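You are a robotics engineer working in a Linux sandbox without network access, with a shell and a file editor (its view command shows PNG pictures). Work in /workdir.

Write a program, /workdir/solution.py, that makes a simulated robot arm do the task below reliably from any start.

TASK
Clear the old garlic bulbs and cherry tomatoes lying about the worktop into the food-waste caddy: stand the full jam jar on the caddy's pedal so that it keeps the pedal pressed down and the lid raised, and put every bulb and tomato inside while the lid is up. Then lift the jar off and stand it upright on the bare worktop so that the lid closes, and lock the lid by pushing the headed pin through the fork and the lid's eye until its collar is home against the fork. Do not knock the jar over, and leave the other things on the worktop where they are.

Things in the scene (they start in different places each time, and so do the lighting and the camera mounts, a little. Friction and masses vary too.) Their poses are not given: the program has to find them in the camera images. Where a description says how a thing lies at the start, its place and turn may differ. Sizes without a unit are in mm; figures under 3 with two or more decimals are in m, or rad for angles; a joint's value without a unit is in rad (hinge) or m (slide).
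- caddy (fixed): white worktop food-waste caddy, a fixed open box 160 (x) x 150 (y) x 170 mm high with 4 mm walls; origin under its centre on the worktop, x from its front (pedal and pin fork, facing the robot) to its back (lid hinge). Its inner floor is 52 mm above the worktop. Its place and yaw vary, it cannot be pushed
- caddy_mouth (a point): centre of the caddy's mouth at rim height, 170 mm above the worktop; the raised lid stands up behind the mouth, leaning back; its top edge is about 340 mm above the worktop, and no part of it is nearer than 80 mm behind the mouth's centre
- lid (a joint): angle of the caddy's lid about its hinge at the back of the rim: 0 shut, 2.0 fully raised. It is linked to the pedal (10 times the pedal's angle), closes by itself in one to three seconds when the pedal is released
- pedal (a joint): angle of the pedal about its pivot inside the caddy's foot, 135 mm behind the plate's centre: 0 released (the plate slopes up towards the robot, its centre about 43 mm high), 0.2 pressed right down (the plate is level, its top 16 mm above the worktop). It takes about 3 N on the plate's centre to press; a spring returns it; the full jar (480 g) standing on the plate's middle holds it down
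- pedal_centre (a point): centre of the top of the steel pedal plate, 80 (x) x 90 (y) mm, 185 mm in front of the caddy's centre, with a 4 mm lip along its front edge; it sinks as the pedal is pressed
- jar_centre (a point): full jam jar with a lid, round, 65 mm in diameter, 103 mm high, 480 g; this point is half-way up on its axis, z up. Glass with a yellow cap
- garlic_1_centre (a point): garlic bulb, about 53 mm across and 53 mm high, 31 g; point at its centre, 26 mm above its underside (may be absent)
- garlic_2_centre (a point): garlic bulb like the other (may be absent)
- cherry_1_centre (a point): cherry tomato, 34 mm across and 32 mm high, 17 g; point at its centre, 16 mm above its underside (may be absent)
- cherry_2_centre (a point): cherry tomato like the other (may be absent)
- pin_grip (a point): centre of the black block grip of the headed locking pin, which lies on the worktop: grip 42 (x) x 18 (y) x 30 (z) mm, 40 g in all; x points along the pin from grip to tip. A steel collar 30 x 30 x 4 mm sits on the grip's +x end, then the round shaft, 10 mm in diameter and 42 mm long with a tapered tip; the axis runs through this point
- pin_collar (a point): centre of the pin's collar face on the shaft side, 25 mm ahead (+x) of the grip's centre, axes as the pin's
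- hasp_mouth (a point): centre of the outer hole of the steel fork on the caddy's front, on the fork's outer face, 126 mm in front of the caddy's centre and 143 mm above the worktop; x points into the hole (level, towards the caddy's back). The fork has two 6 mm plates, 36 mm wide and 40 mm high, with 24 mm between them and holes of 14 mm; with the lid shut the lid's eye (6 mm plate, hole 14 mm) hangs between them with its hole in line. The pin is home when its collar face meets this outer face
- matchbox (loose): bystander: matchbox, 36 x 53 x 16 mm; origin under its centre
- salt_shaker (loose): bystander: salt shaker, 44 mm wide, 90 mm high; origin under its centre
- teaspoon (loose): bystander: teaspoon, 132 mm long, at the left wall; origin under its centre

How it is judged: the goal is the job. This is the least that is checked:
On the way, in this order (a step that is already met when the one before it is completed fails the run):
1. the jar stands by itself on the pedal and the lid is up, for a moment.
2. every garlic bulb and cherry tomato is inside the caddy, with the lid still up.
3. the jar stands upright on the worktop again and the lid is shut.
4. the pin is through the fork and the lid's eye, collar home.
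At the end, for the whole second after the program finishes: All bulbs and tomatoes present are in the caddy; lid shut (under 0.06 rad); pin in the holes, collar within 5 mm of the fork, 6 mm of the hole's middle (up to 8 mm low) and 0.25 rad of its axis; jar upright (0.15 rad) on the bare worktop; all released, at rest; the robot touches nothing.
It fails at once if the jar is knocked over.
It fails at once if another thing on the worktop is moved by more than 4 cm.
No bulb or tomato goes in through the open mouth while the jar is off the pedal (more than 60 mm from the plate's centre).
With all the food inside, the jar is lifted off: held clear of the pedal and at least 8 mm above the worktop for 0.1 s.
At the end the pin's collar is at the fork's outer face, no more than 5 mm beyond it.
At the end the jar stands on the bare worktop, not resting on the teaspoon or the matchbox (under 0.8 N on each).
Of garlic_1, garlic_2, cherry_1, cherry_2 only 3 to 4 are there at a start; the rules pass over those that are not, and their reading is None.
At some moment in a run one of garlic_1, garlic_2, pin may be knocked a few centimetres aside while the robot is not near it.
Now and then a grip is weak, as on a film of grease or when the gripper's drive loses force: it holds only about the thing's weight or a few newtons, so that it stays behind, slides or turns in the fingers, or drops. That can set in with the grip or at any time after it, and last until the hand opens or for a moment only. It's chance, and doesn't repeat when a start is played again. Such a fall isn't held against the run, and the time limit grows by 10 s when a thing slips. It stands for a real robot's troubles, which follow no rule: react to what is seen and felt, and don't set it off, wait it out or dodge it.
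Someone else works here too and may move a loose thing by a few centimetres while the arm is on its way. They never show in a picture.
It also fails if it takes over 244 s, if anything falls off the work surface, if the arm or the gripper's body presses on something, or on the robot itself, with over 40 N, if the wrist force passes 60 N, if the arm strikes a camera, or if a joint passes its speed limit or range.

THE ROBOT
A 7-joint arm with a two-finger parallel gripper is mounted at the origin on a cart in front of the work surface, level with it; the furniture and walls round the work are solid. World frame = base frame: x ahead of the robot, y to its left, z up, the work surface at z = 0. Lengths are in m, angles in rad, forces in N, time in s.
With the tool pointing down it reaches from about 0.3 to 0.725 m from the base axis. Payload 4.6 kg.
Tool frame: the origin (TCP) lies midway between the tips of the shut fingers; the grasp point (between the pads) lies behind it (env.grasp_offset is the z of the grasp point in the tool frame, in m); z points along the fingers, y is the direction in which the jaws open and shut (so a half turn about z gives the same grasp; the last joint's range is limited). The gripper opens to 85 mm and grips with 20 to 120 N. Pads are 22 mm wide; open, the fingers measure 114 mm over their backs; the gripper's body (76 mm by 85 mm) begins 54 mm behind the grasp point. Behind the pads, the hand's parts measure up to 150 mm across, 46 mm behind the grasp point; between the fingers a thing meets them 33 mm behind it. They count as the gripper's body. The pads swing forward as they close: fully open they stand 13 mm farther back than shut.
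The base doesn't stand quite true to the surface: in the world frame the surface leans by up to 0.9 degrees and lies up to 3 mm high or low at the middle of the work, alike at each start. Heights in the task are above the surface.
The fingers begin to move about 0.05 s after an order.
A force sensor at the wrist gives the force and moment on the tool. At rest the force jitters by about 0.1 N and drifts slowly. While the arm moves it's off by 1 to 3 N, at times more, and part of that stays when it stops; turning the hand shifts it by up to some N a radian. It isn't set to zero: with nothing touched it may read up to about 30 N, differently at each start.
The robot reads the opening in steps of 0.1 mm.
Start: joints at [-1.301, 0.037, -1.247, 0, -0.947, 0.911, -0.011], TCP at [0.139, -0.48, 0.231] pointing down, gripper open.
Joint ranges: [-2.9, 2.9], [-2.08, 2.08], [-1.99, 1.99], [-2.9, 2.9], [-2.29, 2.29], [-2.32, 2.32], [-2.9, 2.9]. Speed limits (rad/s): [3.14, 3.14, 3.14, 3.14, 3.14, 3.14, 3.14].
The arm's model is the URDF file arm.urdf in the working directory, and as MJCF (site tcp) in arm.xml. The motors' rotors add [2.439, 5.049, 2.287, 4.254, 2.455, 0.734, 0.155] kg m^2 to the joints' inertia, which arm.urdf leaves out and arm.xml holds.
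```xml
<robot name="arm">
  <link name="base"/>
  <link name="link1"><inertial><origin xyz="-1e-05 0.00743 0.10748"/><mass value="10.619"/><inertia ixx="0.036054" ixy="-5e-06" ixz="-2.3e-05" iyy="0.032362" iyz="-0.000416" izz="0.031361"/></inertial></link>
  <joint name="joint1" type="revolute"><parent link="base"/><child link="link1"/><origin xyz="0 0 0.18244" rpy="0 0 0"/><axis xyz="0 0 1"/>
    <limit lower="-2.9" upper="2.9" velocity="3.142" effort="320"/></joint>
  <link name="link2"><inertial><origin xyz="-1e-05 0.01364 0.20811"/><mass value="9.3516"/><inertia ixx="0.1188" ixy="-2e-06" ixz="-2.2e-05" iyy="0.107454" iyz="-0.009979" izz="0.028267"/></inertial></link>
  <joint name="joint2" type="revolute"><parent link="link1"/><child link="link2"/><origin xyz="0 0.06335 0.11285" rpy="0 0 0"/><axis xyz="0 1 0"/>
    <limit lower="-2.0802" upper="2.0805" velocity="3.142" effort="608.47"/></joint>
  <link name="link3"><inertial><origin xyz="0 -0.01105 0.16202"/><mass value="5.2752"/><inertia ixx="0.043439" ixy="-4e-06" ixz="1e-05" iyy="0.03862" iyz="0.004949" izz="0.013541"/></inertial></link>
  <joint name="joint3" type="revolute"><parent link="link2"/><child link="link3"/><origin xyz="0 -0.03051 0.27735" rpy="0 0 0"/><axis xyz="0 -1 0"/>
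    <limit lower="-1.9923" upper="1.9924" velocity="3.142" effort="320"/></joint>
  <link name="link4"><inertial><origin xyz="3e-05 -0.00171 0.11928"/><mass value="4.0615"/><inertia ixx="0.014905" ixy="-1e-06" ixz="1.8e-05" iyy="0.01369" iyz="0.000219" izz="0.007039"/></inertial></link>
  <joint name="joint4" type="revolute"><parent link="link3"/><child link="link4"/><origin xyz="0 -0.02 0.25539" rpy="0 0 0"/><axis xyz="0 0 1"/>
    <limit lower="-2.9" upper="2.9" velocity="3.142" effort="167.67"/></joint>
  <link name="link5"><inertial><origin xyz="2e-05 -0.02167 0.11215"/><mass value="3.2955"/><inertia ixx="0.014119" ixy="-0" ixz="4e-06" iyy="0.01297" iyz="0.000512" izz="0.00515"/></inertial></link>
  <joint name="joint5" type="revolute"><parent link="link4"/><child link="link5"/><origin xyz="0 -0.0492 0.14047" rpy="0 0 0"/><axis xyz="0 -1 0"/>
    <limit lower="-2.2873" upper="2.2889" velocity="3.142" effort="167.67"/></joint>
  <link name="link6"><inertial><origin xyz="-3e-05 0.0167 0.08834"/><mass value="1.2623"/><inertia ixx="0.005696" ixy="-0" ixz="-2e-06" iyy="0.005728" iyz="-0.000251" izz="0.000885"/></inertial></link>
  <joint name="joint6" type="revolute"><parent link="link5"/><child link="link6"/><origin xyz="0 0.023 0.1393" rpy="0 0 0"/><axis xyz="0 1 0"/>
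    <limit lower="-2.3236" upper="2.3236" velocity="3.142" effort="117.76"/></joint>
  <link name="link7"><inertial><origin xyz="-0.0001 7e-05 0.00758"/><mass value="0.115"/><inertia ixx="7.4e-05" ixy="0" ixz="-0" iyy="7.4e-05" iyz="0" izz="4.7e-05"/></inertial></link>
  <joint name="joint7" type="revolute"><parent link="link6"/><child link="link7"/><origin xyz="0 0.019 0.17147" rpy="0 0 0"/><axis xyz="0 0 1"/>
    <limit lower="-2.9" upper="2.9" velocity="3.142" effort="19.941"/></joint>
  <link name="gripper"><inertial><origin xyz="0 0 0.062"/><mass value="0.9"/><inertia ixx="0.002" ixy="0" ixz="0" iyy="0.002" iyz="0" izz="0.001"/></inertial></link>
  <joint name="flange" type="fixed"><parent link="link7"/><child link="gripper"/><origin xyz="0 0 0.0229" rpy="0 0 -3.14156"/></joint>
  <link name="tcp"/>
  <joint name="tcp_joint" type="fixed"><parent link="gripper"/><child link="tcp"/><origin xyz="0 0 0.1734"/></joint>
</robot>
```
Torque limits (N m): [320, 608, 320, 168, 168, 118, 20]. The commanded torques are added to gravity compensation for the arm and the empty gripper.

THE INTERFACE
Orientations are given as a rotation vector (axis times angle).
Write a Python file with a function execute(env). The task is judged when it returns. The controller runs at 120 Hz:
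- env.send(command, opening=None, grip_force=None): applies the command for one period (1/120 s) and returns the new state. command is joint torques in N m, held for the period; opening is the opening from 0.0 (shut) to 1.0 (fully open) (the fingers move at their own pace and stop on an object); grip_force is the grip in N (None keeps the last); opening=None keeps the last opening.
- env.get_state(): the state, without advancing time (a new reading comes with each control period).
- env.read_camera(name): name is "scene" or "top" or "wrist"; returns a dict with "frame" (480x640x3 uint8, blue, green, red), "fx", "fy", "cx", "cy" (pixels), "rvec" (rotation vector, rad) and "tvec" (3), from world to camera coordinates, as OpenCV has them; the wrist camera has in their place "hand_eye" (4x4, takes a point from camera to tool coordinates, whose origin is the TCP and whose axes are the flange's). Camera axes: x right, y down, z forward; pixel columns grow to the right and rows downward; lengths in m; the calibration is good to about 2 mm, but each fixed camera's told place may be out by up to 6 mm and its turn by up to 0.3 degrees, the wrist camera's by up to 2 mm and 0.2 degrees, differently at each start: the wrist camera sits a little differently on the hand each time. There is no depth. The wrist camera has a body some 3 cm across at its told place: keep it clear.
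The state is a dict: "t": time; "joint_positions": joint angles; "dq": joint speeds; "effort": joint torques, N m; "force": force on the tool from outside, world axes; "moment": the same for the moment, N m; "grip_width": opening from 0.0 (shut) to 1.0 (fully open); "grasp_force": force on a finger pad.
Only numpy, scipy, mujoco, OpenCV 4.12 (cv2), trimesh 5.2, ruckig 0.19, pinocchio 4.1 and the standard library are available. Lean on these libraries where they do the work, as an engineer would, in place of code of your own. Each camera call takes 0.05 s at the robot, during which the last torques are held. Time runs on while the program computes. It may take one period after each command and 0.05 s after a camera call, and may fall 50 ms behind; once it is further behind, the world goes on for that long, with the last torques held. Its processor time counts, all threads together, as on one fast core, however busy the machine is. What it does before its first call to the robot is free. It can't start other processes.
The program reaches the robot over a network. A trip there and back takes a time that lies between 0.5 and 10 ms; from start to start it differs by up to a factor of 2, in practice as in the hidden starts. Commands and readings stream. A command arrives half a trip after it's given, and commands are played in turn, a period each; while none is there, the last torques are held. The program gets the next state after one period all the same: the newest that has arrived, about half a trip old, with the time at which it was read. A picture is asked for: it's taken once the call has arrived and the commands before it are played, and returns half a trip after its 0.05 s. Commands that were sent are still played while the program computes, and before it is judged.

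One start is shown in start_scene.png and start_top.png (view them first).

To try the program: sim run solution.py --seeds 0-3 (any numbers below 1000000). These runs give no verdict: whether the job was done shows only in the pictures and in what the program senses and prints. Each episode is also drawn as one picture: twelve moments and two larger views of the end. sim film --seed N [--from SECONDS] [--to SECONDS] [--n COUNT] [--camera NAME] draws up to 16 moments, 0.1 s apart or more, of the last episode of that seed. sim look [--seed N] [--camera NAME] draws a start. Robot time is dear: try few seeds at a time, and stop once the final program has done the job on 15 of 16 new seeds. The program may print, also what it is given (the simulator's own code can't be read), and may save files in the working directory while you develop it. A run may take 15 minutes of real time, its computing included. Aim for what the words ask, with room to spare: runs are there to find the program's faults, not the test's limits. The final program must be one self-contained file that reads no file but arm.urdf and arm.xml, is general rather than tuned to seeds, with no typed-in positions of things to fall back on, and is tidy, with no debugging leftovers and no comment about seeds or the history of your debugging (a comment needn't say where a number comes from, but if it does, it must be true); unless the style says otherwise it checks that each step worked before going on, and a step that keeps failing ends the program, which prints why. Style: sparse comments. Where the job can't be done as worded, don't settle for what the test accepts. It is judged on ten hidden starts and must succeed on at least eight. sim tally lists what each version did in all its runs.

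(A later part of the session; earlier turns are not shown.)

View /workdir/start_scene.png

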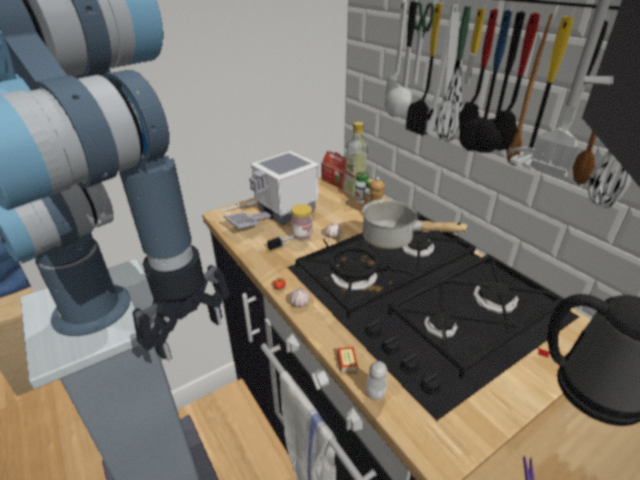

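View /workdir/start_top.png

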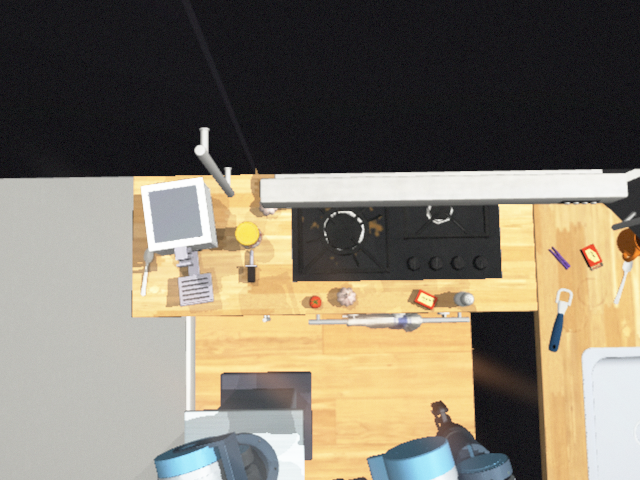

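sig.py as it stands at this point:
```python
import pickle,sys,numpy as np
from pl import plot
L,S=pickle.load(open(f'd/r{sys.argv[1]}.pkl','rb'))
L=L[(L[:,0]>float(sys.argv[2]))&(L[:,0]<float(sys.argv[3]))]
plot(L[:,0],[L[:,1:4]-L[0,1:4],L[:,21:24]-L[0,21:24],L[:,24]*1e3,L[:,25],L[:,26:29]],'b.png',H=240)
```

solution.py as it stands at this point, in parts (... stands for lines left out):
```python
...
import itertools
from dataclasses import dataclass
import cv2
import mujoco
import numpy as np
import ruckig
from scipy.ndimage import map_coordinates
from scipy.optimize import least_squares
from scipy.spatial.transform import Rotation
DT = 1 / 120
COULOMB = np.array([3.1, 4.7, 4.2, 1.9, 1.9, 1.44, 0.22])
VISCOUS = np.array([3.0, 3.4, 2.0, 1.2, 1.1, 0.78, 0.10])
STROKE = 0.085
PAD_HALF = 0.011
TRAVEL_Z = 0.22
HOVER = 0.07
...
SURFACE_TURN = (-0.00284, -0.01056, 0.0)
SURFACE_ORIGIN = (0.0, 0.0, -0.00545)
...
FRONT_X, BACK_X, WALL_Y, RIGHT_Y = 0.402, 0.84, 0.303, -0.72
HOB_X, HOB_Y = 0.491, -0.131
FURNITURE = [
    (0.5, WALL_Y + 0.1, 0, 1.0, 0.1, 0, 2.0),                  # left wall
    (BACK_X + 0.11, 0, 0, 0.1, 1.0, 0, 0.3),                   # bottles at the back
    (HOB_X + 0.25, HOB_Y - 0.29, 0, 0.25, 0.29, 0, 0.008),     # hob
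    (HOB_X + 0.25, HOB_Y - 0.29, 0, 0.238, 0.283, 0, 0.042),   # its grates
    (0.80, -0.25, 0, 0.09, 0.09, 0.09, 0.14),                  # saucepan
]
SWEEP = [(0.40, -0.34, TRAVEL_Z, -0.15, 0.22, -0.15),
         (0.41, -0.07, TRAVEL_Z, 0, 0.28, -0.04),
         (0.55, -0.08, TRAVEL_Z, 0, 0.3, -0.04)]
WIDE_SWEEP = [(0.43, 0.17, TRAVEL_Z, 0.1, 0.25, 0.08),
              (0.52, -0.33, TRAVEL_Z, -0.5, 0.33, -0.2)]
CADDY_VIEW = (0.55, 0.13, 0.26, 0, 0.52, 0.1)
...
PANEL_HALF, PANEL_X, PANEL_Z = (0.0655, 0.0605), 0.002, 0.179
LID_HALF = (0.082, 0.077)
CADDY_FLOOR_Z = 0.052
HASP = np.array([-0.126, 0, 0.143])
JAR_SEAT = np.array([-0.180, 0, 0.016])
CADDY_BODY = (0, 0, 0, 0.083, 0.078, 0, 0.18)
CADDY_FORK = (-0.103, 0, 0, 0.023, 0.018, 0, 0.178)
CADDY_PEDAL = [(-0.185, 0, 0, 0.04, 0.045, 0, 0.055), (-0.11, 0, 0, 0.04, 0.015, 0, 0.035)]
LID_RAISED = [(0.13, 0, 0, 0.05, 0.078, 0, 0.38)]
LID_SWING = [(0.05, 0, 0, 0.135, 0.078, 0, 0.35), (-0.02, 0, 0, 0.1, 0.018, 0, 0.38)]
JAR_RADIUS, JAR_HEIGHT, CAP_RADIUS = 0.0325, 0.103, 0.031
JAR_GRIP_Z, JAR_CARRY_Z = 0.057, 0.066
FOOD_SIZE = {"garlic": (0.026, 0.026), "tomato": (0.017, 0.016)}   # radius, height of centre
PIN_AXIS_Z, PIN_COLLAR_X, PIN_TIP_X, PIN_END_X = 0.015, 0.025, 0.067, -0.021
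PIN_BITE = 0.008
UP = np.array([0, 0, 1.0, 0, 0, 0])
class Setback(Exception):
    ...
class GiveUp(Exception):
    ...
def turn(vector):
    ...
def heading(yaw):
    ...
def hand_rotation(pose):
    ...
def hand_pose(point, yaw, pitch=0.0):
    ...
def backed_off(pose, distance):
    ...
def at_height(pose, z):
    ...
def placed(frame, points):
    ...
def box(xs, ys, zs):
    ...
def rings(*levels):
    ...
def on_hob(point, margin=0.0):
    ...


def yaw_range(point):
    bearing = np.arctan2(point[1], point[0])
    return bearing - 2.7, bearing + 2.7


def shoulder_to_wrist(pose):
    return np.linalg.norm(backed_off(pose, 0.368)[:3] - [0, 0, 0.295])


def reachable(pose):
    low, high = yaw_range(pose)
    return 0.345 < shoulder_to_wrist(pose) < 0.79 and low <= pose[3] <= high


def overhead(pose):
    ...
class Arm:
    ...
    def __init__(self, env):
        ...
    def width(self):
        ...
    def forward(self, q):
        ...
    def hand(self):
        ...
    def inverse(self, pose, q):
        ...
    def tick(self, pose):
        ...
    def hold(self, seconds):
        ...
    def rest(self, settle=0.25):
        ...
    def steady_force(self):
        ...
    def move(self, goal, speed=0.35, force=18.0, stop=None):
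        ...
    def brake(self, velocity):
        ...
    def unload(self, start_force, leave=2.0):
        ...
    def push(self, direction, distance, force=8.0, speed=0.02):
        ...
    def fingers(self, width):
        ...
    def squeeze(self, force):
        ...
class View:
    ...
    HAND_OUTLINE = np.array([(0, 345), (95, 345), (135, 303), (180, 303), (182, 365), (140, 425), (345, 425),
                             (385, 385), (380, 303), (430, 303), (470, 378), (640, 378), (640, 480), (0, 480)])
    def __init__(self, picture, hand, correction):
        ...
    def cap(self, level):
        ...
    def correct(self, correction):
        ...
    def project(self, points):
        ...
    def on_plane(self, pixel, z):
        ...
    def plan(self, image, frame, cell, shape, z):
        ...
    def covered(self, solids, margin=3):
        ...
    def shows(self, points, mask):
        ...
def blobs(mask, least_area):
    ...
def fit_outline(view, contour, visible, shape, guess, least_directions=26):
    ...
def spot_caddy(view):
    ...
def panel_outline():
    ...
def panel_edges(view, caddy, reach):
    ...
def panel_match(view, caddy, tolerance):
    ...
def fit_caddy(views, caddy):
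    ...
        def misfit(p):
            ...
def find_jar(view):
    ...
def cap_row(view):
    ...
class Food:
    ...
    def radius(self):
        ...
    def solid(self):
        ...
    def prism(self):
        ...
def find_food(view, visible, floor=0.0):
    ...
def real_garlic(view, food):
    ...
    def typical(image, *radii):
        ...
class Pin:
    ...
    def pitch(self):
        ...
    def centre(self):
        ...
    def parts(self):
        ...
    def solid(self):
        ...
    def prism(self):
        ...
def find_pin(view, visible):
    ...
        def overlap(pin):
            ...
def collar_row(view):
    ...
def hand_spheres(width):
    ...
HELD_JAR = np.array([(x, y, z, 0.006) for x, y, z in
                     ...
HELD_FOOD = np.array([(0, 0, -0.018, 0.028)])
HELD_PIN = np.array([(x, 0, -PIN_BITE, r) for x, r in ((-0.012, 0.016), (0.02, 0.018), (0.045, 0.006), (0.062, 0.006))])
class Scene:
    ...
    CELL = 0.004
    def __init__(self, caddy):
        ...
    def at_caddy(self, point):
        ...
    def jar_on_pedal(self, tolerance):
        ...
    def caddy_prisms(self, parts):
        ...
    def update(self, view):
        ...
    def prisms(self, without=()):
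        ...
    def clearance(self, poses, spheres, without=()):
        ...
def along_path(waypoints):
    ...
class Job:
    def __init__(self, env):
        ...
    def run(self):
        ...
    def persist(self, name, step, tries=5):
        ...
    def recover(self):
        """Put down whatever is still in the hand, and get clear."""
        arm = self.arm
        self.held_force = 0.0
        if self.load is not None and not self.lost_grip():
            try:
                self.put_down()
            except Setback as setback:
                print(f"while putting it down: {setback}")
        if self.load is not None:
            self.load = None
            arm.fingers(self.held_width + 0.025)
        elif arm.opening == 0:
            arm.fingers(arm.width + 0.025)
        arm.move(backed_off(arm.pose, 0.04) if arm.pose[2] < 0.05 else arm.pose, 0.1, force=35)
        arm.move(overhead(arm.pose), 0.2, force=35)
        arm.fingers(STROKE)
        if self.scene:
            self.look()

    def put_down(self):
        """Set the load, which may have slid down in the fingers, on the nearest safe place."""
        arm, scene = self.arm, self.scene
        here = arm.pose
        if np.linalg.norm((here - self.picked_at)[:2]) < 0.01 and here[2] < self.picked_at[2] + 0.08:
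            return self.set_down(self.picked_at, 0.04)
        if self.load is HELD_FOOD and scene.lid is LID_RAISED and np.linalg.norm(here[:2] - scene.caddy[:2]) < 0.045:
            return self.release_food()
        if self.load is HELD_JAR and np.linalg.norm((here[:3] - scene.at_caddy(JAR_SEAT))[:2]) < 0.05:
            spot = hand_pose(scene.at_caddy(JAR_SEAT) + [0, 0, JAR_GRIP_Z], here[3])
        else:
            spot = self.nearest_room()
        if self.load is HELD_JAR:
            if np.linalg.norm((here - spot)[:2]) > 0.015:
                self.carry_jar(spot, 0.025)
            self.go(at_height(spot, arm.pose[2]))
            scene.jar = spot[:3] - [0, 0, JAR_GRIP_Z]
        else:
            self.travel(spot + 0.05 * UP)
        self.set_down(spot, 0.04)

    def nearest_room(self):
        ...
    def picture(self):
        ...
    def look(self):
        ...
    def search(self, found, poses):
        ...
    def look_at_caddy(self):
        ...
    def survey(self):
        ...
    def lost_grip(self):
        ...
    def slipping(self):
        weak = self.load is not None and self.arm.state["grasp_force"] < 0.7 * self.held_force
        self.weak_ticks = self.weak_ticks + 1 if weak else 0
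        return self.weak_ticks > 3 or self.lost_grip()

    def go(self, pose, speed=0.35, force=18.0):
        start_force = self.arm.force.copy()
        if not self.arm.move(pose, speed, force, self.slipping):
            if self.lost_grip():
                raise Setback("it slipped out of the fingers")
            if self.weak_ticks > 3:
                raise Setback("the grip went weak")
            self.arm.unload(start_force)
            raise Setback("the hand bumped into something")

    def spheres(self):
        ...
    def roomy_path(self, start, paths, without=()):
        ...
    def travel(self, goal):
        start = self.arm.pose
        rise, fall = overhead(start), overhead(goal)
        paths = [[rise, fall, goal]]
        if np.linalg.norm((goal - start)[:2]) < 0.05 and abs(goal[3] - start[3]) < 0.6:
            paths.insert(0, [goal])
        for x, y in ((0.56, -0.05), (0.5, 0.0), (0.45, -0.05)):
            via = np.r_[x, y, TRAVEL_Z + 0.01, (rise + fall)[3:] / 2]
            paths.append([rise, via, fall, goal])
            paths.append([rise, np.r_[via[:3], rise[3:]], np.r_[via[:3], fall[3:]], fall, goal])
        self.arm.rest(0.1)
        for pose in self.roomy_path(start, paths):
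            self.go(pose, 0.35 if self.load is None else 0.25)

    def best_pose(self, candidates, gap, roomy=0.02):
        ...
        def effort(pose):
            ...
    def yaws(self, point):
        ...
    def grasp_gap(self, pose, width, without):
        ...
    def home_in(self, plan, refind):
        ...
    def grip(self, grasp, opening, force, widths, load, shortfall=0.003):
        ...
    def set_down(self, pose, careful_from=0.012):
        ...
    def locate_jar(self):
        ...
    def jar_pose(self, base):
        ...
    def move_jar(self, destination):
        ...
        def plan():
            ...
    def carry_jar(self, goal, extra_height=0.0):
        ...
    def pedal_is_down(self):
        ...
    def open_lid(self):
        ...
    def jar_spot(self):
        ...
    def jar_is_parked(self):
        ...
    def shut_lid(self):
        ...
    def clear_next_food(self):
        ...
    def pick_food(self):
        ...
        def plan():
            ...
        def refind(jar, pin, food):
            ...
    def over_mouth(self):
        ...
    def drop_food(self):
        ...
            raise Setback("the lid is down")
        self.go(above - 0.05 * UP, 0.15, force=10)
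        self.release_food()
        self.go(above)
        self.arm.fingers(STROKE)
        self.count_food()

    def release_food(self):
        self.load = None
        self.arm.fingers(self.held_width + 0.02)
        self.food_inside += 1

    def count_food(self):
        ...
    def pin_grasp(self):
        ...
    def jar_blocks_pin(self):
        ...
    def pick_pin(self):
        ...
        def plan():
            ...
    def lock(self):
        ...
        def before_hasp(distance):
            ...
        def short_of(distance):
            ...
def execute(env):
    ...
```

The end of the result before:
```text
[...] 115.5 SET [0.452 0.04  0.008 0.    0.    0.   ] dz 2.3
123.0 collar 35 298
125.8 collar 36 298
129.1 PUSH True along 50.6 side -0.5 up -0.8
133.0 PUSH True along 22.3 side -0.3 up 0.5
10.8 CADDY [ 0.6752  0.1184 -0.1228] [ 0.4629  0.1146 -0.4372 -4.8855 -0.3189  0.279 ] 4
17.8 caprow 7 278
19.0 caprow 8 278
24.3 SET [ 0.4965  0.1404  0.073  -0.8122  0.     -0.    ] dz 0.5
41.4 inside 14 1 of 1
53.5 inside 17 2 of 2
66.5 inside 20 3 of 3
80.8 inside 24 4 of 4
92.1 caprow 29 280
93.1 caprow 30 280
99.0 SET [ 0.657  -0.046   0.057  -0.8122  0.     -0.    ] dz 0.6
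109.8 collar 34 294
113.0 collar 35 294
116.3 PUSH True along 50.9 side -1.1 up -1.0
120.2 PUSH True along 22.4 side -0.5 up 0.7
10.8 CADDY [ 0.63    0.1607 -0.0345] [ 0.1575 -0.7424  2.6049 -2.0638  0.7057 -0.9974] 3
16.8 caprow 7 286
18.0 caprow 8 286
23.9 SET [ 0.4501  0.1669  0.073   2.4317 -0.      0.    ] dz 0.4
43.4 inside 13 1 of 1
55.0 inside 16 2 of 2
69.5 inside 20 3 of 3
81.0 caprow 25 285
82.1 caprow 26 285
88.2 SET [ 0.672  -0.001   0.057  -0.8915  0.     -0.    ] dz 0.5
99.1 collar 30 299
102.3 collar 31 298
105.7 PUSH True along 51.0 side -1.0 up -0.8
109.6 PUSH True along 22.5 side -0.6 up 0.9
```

```bash
cd /workdir; python - <<'E'
import cv2,numpy as np,pickle
cv2.imwrite('a.png',np.vstack([np.hstack([cv2.imread(f'pics/film_15_{s}.png')[675:,:900] for s in r]) for r in ((1,4),(5,6))]))
S=pickle.load(open('d/r17083.pkl','rb'))[1]
cv2.imwrite('c.png',np.hstack([S[i]['frame'] for i in (16,20,25)]))
E
python sig.py 17234 106 116; cp b.png d.png;  python sig.py 17234 125 135; cat d/r17234.txt | tail -32
```

View /workdir/a.png

View /workdir/c.png

View /workdir/d.png

View /workdir/b.png

```text
53.1 panel 15 0.07
55.6 inside 16 2 of 2
59.2 pic 17 jar None pin None [('t', [0.436, -0.335])]
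60.5 pic 18 jar None pin None [('t', [0.436, -0.336])]
63.4 GRIP [ 0.4355 -0.3359  0.004   0.8272  0.      0.    ] w 30.4
67.9 panel 19 0.11
70.5 inside 20 3 of 3
72.2 pic 21 jar None pin (array([ 0.4802, -0.0388,  0.0694]), False) []
73.7 pic 22 jar None pin (array([ 0.4804, -0.0383,  0.0619]), False) []
75.6 pic 23 jar None pin None []
78.9 pic 24 jar [0.4793 0.1537 0.0147] pin None []
83.6 pic 25 jar [0.4797 0.1537 0.0162] pin None []
84.9 pic 26 jar [0.4796 0.154  0.0148] pin None []
87.8 GRIP [ 0.4796  0.154   0.073  -0.5805  0.     -0.    ] w 61.3
88.0 caprow 27 284
89.0 caprow 28 284
94.7 SET [ 0.627   0.014   0.057  -0.6699  0.     -0.    ] dz 0.5
95.8 pic 29 jar [0.6281 0.0134 0.0014] pin (array([ 0.4804, -0.0379,  0.0419]), False) []
100.2 pic 30 jar [ 0.6279  0.0135 -0.0005] pin (array([ 0.4796, -0.04  ,  0.0727]), False) []
100.2 panel 30 1.0
103.0 pic 31 jar None pin (array([ 0.4803, -0.0384,  0.0659]), False) []
106.1 GRIP [ 0.4803 -0.0384  0.007   0.0659  0.      0.    ] w 16.8
106.3 collar 32 298
108.5 WEAK from 108.42 (2.35 after grip) for 0.10 s, w 17, force 58 -> 4 at [0.4367 0.1428 0.135 ]
115.5 SET [0.452 0.04  0.008 0.    0.    0.   ] dz 2.3
118.2 pic 33 jar None pin (array([ 0.4498,  0.0401, -0.002 ]), False) []
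119.8 pic 34 jar None pin (array([ 0.4498,  0.0402, -0.0008]), False) []
122.8 GRIP [ 0.4498  0.0402  0.007  -0.0008  0.     -0.    ] w 16.8
123.0 collar 35 298
125.8 collar 36 298
129.1 PUSH True along 50.6 side -0.5 up -0.8
133.0 PUSH True along 22.3 side -0.3 up 0.5
```

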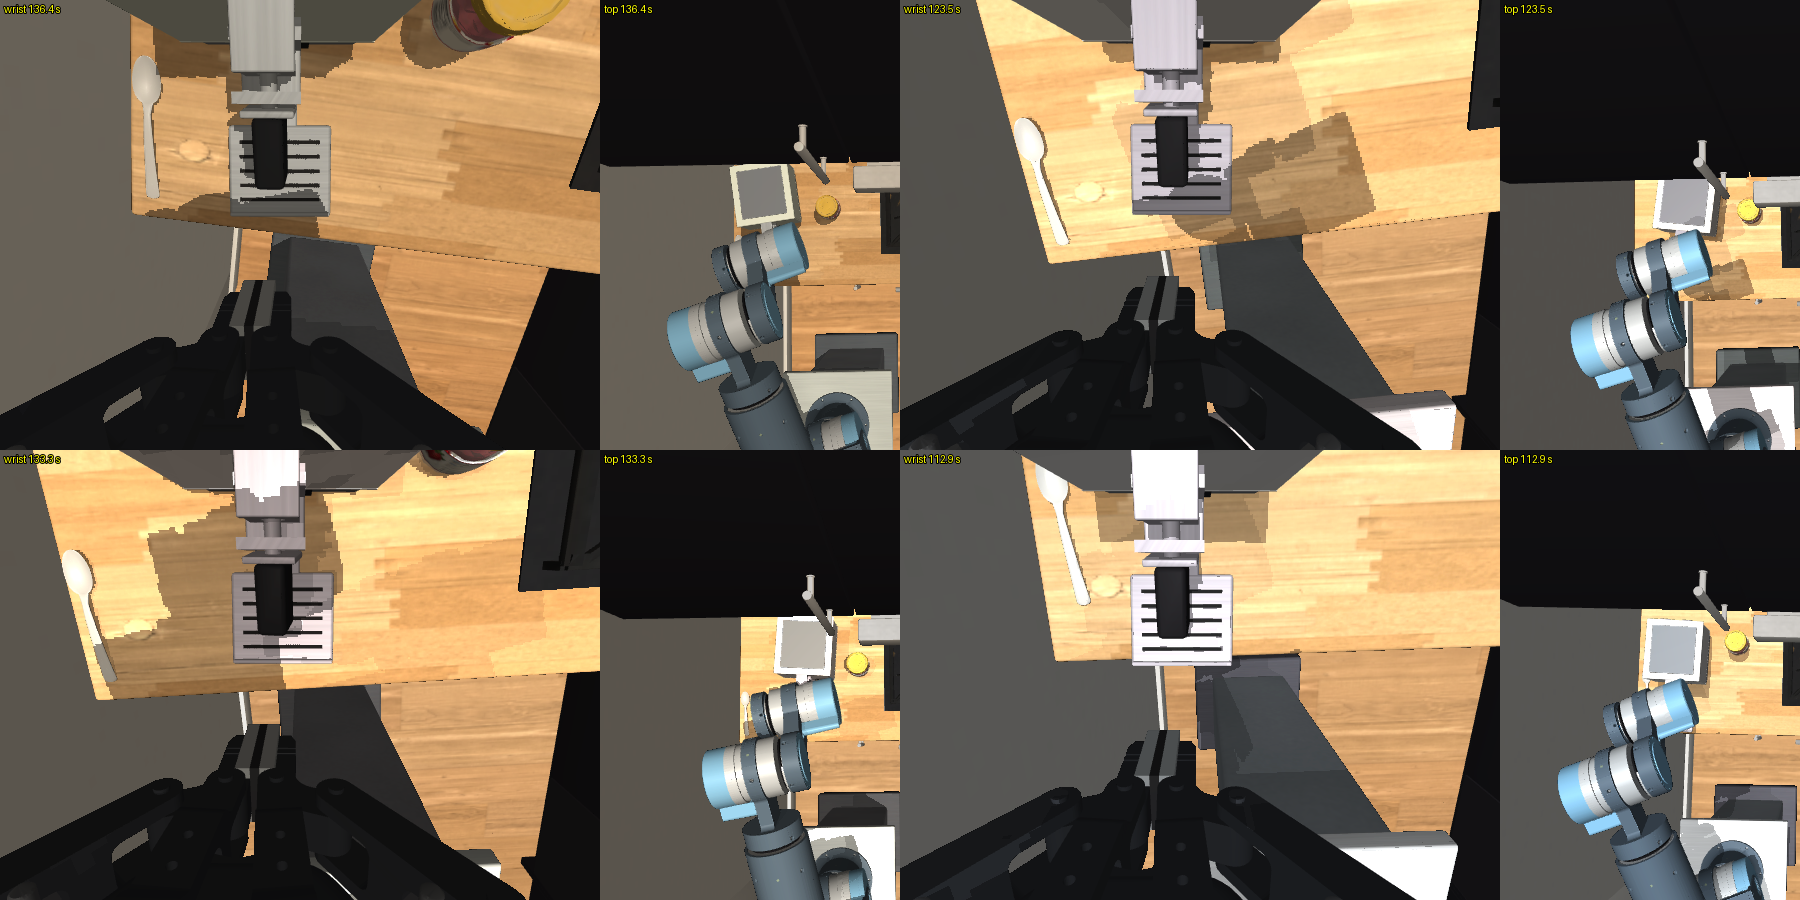

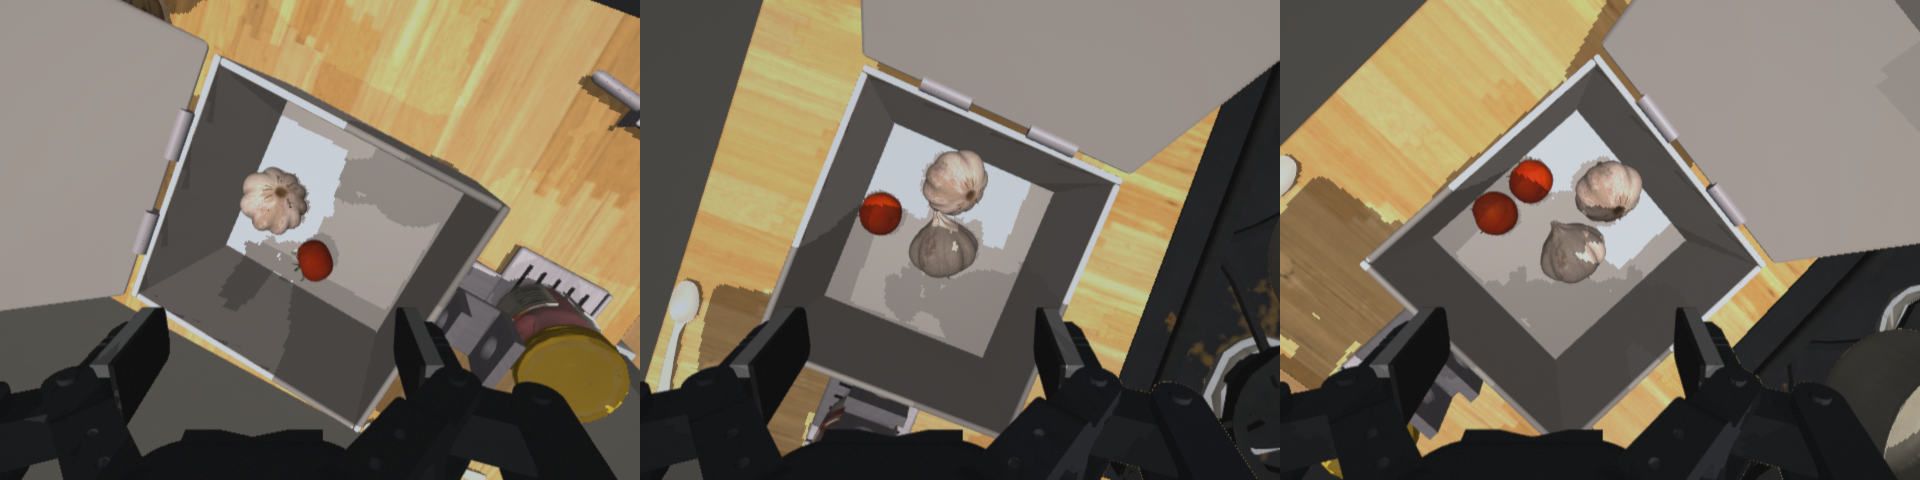

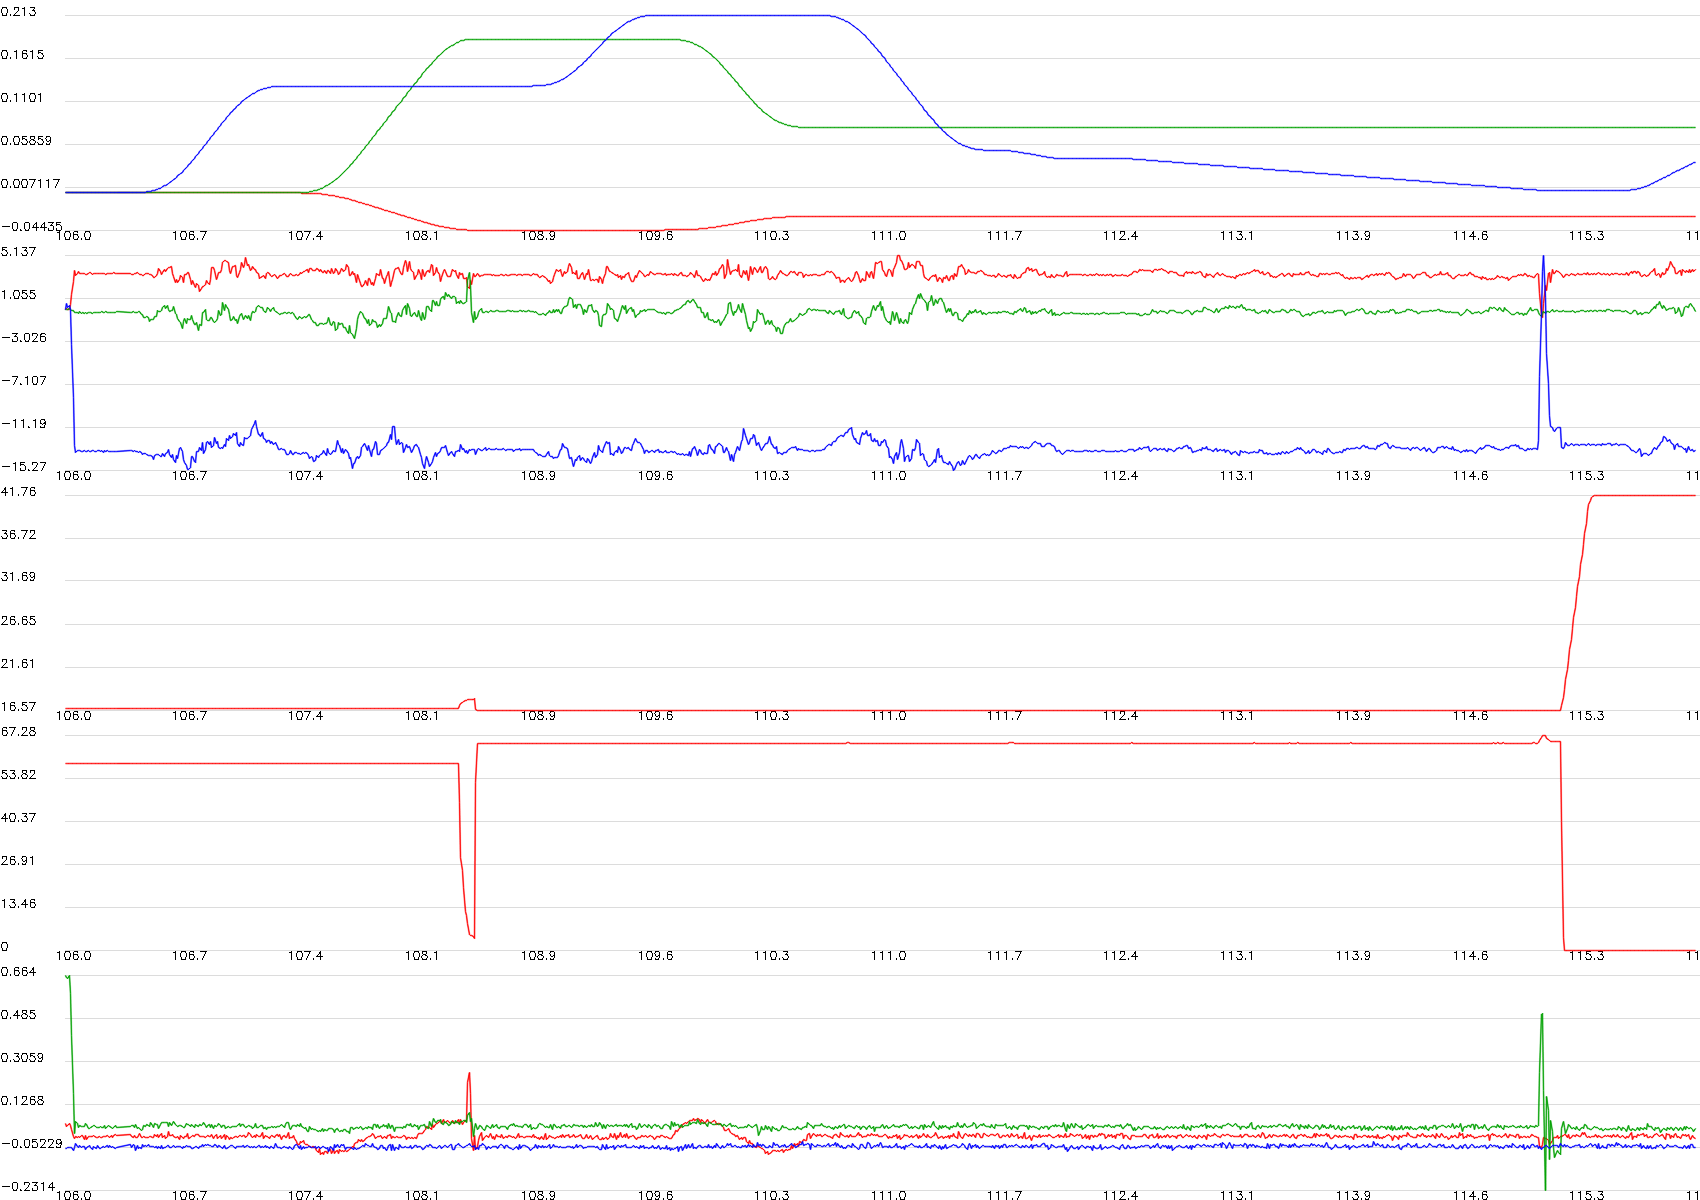

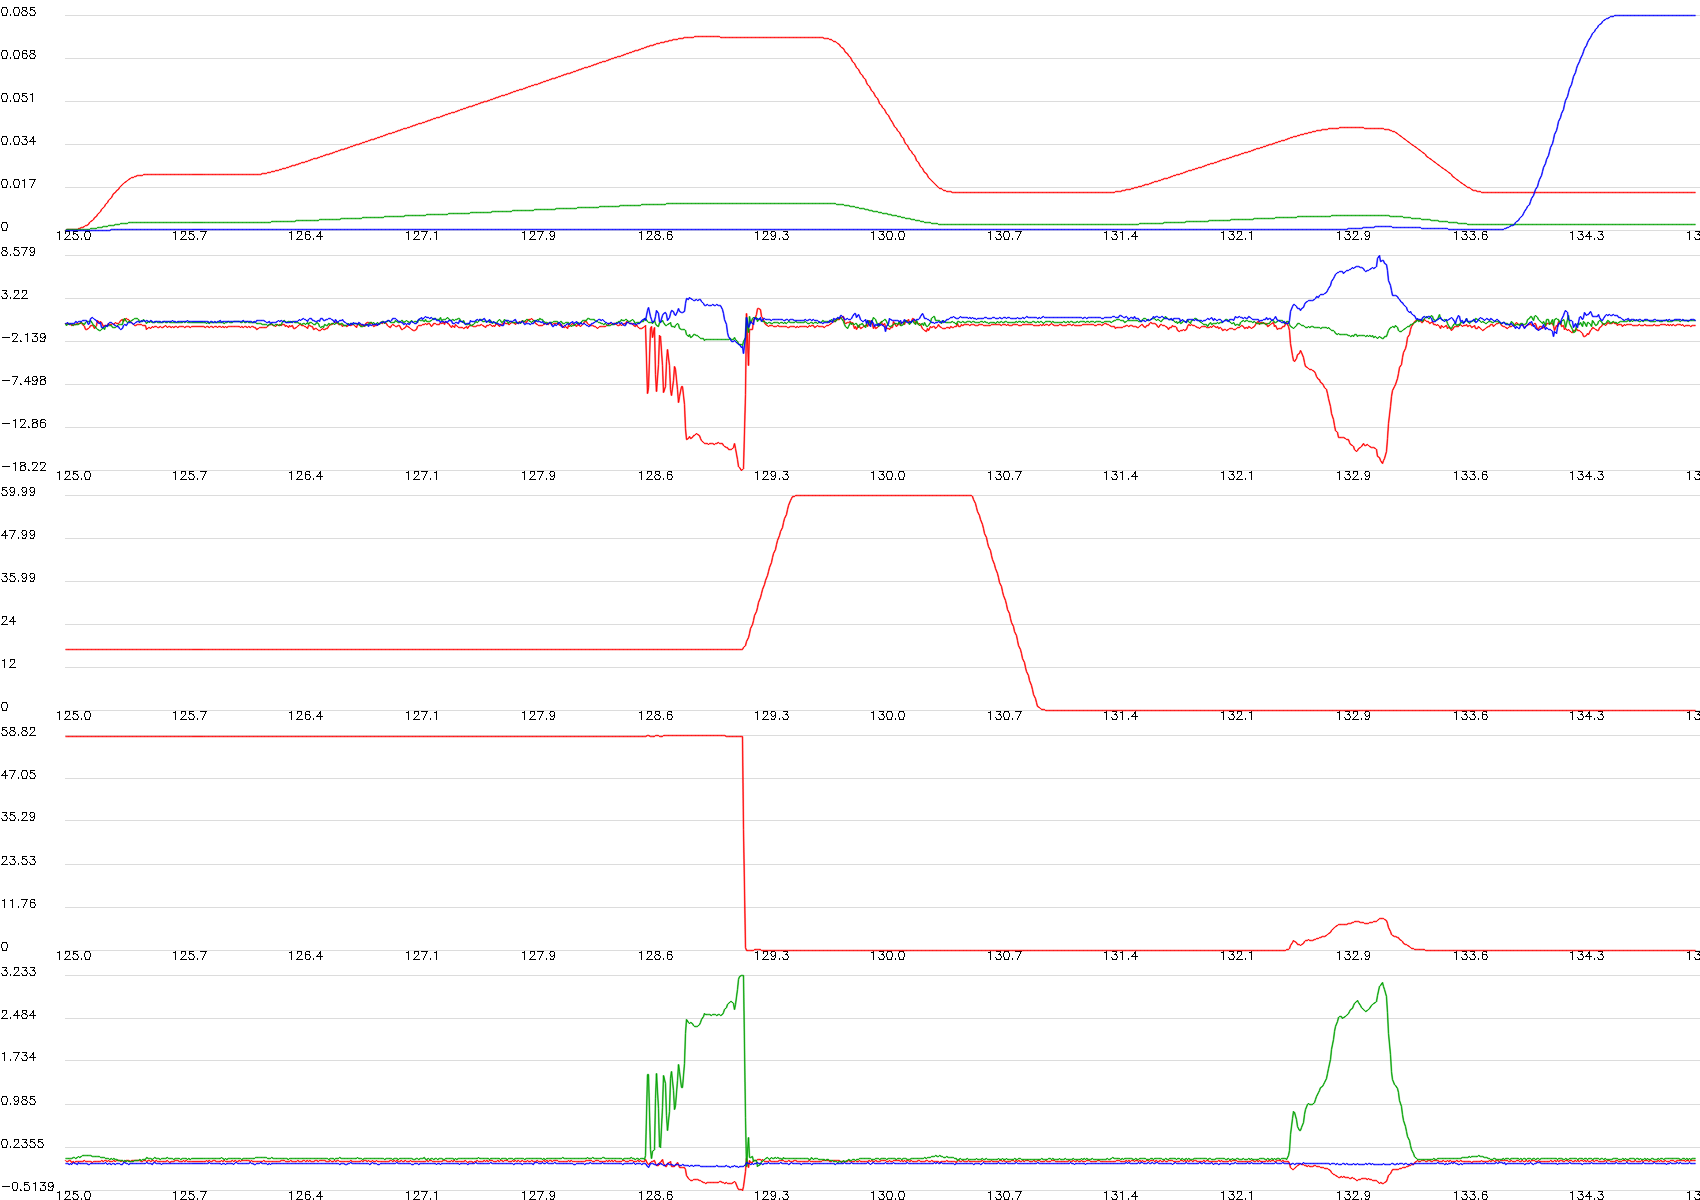

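```bash
cd /workdir; python - <<'E'
import cv2,numpy as np,pickle,mujoco
np.set_printoptions(precision=3,suppress=True)
c=pickle.load(open('d/c0.pkl','rb'))['top']; L,S=pickle.load(open('d/r17234.pkl','rb'))
m=mujoco.MjModel.from_xml_path('arm.xml');d=mujoco.MjData(m); d.qpos[:]=L[-1,14:21]; mujoco.mj_kinematics(m,d); print(d.qpos,d.xpos)
im=cv2.resize(cv2.imread('pics/film_15_1.png')[675:,600:],(1920,1440),interpolation=cv2.INTER_CUBIC)
K=np.array([[c['fx'],0,c['cx']],[0,c['fy'],c['cy']],[0,0,1]])
P=lambda p:tuple((cv2.projectPoints(np.array([p],float),c['rvec'],c['tvec'],K,None)[0].ravel()*3+1).astype(int))
for b in (2,3,5,6):
    ax=d.xmat[b].reshape(3,3)[:,1]
    for s in np.arange(-.15,.201,.05):
        cv2.circle(im,P(d.xpos[b]+s*ax),5,(0,0,255) if abs(s)<1e-6 else (0,255,0),-1)
    cv2.putText(im,str(b),P(d.xpos[b]),0,1,(0,0,255),2)
cv2.line(im,P([0,.303,.68]),P([.7,.303,.68]),(255,0,255),2)
cv2.imwrite('a.png',im[500:,:1100])
E
```

View /workdir/a.png

```text
[ 0.319 -0.051 -1.344 -0.006 -1.021  0.818  0.18 ] [[ 0.     0.     0.   ]
 [ 0.     0.     0.182]
 [-0.02   0.06   0.295]
 [-0.024  0.027  0.572]
 [ 0.216  0.085  0.642]
 [ 0.36   0.08   0.681]
 [ 0.45   0.134  0.587]
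 [ 0.446  0.151  0.415]
 [ 0.446  0.151  0.392]]
```

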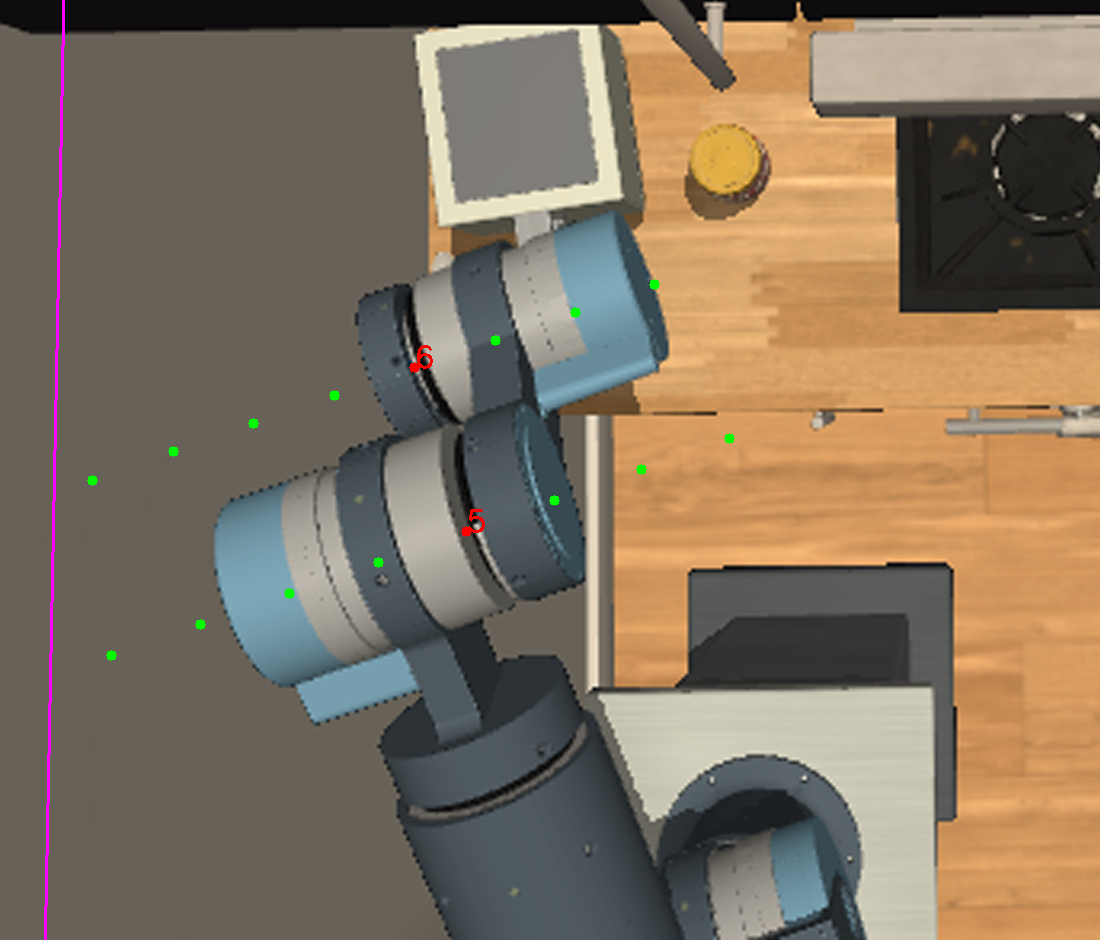

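```bash
cd /workdir; python - <<'E'
s=open('solution.py').read()
def R(a,b):
    global s
    assert s.count(a)==1,(a,s.count(a)); s=s.replace(a,b)
R('''def shoulder_to_wrist(pose):
    return np.linalg.norm(backed_off(pose, 0.368)[:3] - [0, 0, 0.295])
''','''def wrist(pose):
    return backed_off(pose, 0.368)[:3]


def shoulder_to_wrist(pose):
    return np.linalg.norm(wrist(pose) - [0, 0, 0.295])
''')
R("< 0.79 and low <= pose[3] <= high","< 0.79 and low <= pose[3] <= high and wrist(pose)[1] < WALL_Y - 0.075")
R('''        if self.load is not None:
            self.load = None
''','''        if self.load is not None:
            self.food_inside += self.food_over_mouth(0.07)
            self.load = None
''')
R('''self.load is HELD_FOOD and scene.lid is LID_RAISED and np.linalg.norm(here[:2] - scene.caddy[:2]) < 0.045:''','''self.food_over_mouth(0.045):''')
R('''    def release_food(self):''','''    def food_over_mouth(self, radius):
        return (self.load is HELD_FOOD and self.scene.lid is LID_RAISED
                and np.linalg.norm(self.arm.pose[:2] - self.scene.caddy[:2]) < radius)

    def release_food(self):''')
R('''            paths.insert(0, [goal])
''','''            paths.insert(0, [goal])
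        elif self.load is not None and start[2] > max(goal[2], 0.1):
            paths.insert(0, [at_height(goal, start[2]), goal])
''')
R('''        hand_eye''' if 0 else '''        self.weak_ticks = self.weak_ticks + 1 if weak else 0''','''        self.weak_ticks = self.weak_ticks + 1 if weak else 0''')
R('''        start_force = self.arm.force.copy()
        if not self.arm.move(pose, speed, force, self.slipping):''','''        start_force, self.weak_ticks = self.arm.force.copy(), 0
        if not self.arm.move(pose, speed, force, self.slipping):''')
open('solution.py','w').write(s)
E
cat > inj.py <<'E'
_I=dict(n=0,until=0,done=set(),cur=None)
_rng=np.random.default_rng()
_tick=Arm.tick
def _inj(s,pose):
    j=_J[0] if _J else None
    if j and j.load is not None and j.picked_at is not None:
        kind='jar' if j.load is HELD_JAR else 'pin' if j.load is HELD_PIN else 'food%d'%j.food_inside
        if kind=='jar' and j.food_inside: kind='jar2'
        d=np.linalg.norm((s.pose-j.picked_at)[:2])
        if kind in PLAN and kind not in _I['done'] and d>PLAN[kind]:
            _I['done'].add(kind); _I['until']=_t()+.4; _I['w']=j.held_width; print('INJECT',kind,'%.1f'%_t(),s.pose[:3])
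    if _t()<_I['until']:
        o=s.opening; s.opening=min(1,(_I['w']+.007)/STROKE); _tick(s,pose); s.opening=o
    else: _tick(s,pose)
Arm.tick=_inj
E
(cat solution.py devtail.py inj.py; echo "PLAN=dict(food1=.05,food2=.2,jar2=.11,pin=.03)") > dev_drop.py; sim run dev_drop.py --seeds 7-9
```

```text
seed 7: ran (112.56 s, 2.58 s of it while the program computed)
  peaks (forces smoothed over 0.04 s; joint_speed as a share of its limit): {'wrist_N': 16.13, 'joint_speed': 0.52}; upsets: ['garlic_2 knocked at 27.1 s']
  printed:
    INJECT food1 52.6 [ 0.4692 -0.2531  0.22  ]
    52.8 s, clearing the food: the grip went weak
    while putting it down: it slipped out of the fingers
    WEAK from 52.67 (2.17 after grip) for 0.52 s, w 31, force 34 -> 0 at [ 0.4759 -0.2365  0.22  ]
    58.5 s, clearing the food: the garlic is not where it was
    71.8 s, clearing the food: only 1 of 3 pieces are accounted for
    84.8 s, clearing the food: only 1 of 3 pieces are accounted for
    97.7 s, clearing the food: only 1 of 3 pieces are accounted for
    110.7 s, clearing the food: only 1 of 3 pieces are accounted for
    Stopped at clearing the food: only 1 of 3 pieces are accounted for (6 tries)
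    tag 19482
seed 8: ran (180.72 s, 2.63 s of it while the program computed)
  peaks (forces smoothed over 0.04 s; joint_speed as a share of its limit): {'wrist_N': 28.63, 'joint_speed': 0.69}; upsets: ['jam_jar was moved 16 mm at 13.9 s', 'pin knocked at 14.0 s']
  printed:
    INJECT food1 49.7 [ 0.4631 -0.101   0.22  ]
    49.9 s, clearing the food: the grip went weak
    while putting it down: it slipped out of the fingers
    WEAK from 49.74 (2.16 after grip) for 0.52 s, w 30, force 35 -> 0 at [ 0.4726 -0.0846  0.22  ]
    INJECT food2 73.3 [ 0.5272 -0.0417  0.22  ]
    73.5 s, clearing the food: the grip went weak
    while putting it down: it slipped out of the fingers
    WEAK from 73.42 (2.73 after grip) for 0.52 s, w 30, force 34 -> 0 at [ 0.5343 -0.025   0.22  ]
    INJECT jar2 117.4 [0.4497 0.0229 0.123 ]
    117.5 s, taking the jar off the pedal: the grip went weak
    WEAK from 117.42 (2.18 after grip) for 4.75 s, w 61, force 59 -> 0 at [0.4506 0.0096 0.123 ]
    132.2 s, locking the lid: the grip is weak
    142.4 s, locking the lid: the hand bumped into something
    while putting it down: the hand bumped into something
    INJECT pin 153.9 [ 0.4889 -0.0732  0.135 ]
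    154.1 s, locking the lid: the grip went weak
    while putting it down: it slipped out of the fingers
    WEAK from 153.97 (1.72 after grip) for 0.52 s, w 28, force 59 -> 0 at [ 0.4823 -0.0582  0.135 ]
    159.4 s, locking the lid: the jar is not where it was
    Done: the food is in the caddy and the lid is locked.
    tag 17355
seed 9: stopped at 93.77 s: the force at the wrist passed 60 N (93.77 s, 1.89 s of it while the program computed)
  peaks (forces smoothed over 0.04 s; joint_speed as a share of its limit): {'wrist_N': 66.25, 'joint_speed': 0.62}; upsets: ['jam_jar was moved 22 mm at 13.0 s', 'pin knocked at 35.2 s']
  printed:
    INJECT food1 47.9 [ 0.4758 -0.0828  0.22  ]
    48.1 s, clearing the food: the grip went weak
    while putting it down: it slipped out of the fingers
    WEAK from 47.95 (2.13 after grip) for 0.52 s, w 30, force 34 -> 0 at [ 0.4873 -0.0686  0.22  ]
    INJECT food2 74.5 [ 0.5229 -0.1578  0.22  ]
    74.7 s, clearing the food: the grip went weak
    while putting it down: it slipped out of the fingers
    WEAK from 74.58 (2.73 after grip) for 0.52 s, w 31, force 34 -> 0 at [ 0.5288 -0.1433  0.22  ]
    83.2 s, clearing the food: a finger landed on something
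    89.5 s, clearing the food: a finger landed on something
    tag 16875
seed 7 drawn, picture: /workdir/pics/film_18_7.png
seed 8 drawn, picture: /workdir/pics/film_18_8.png
seed 9 drawn, picture: /workdir/pics/film_18_9.png
3 run
```

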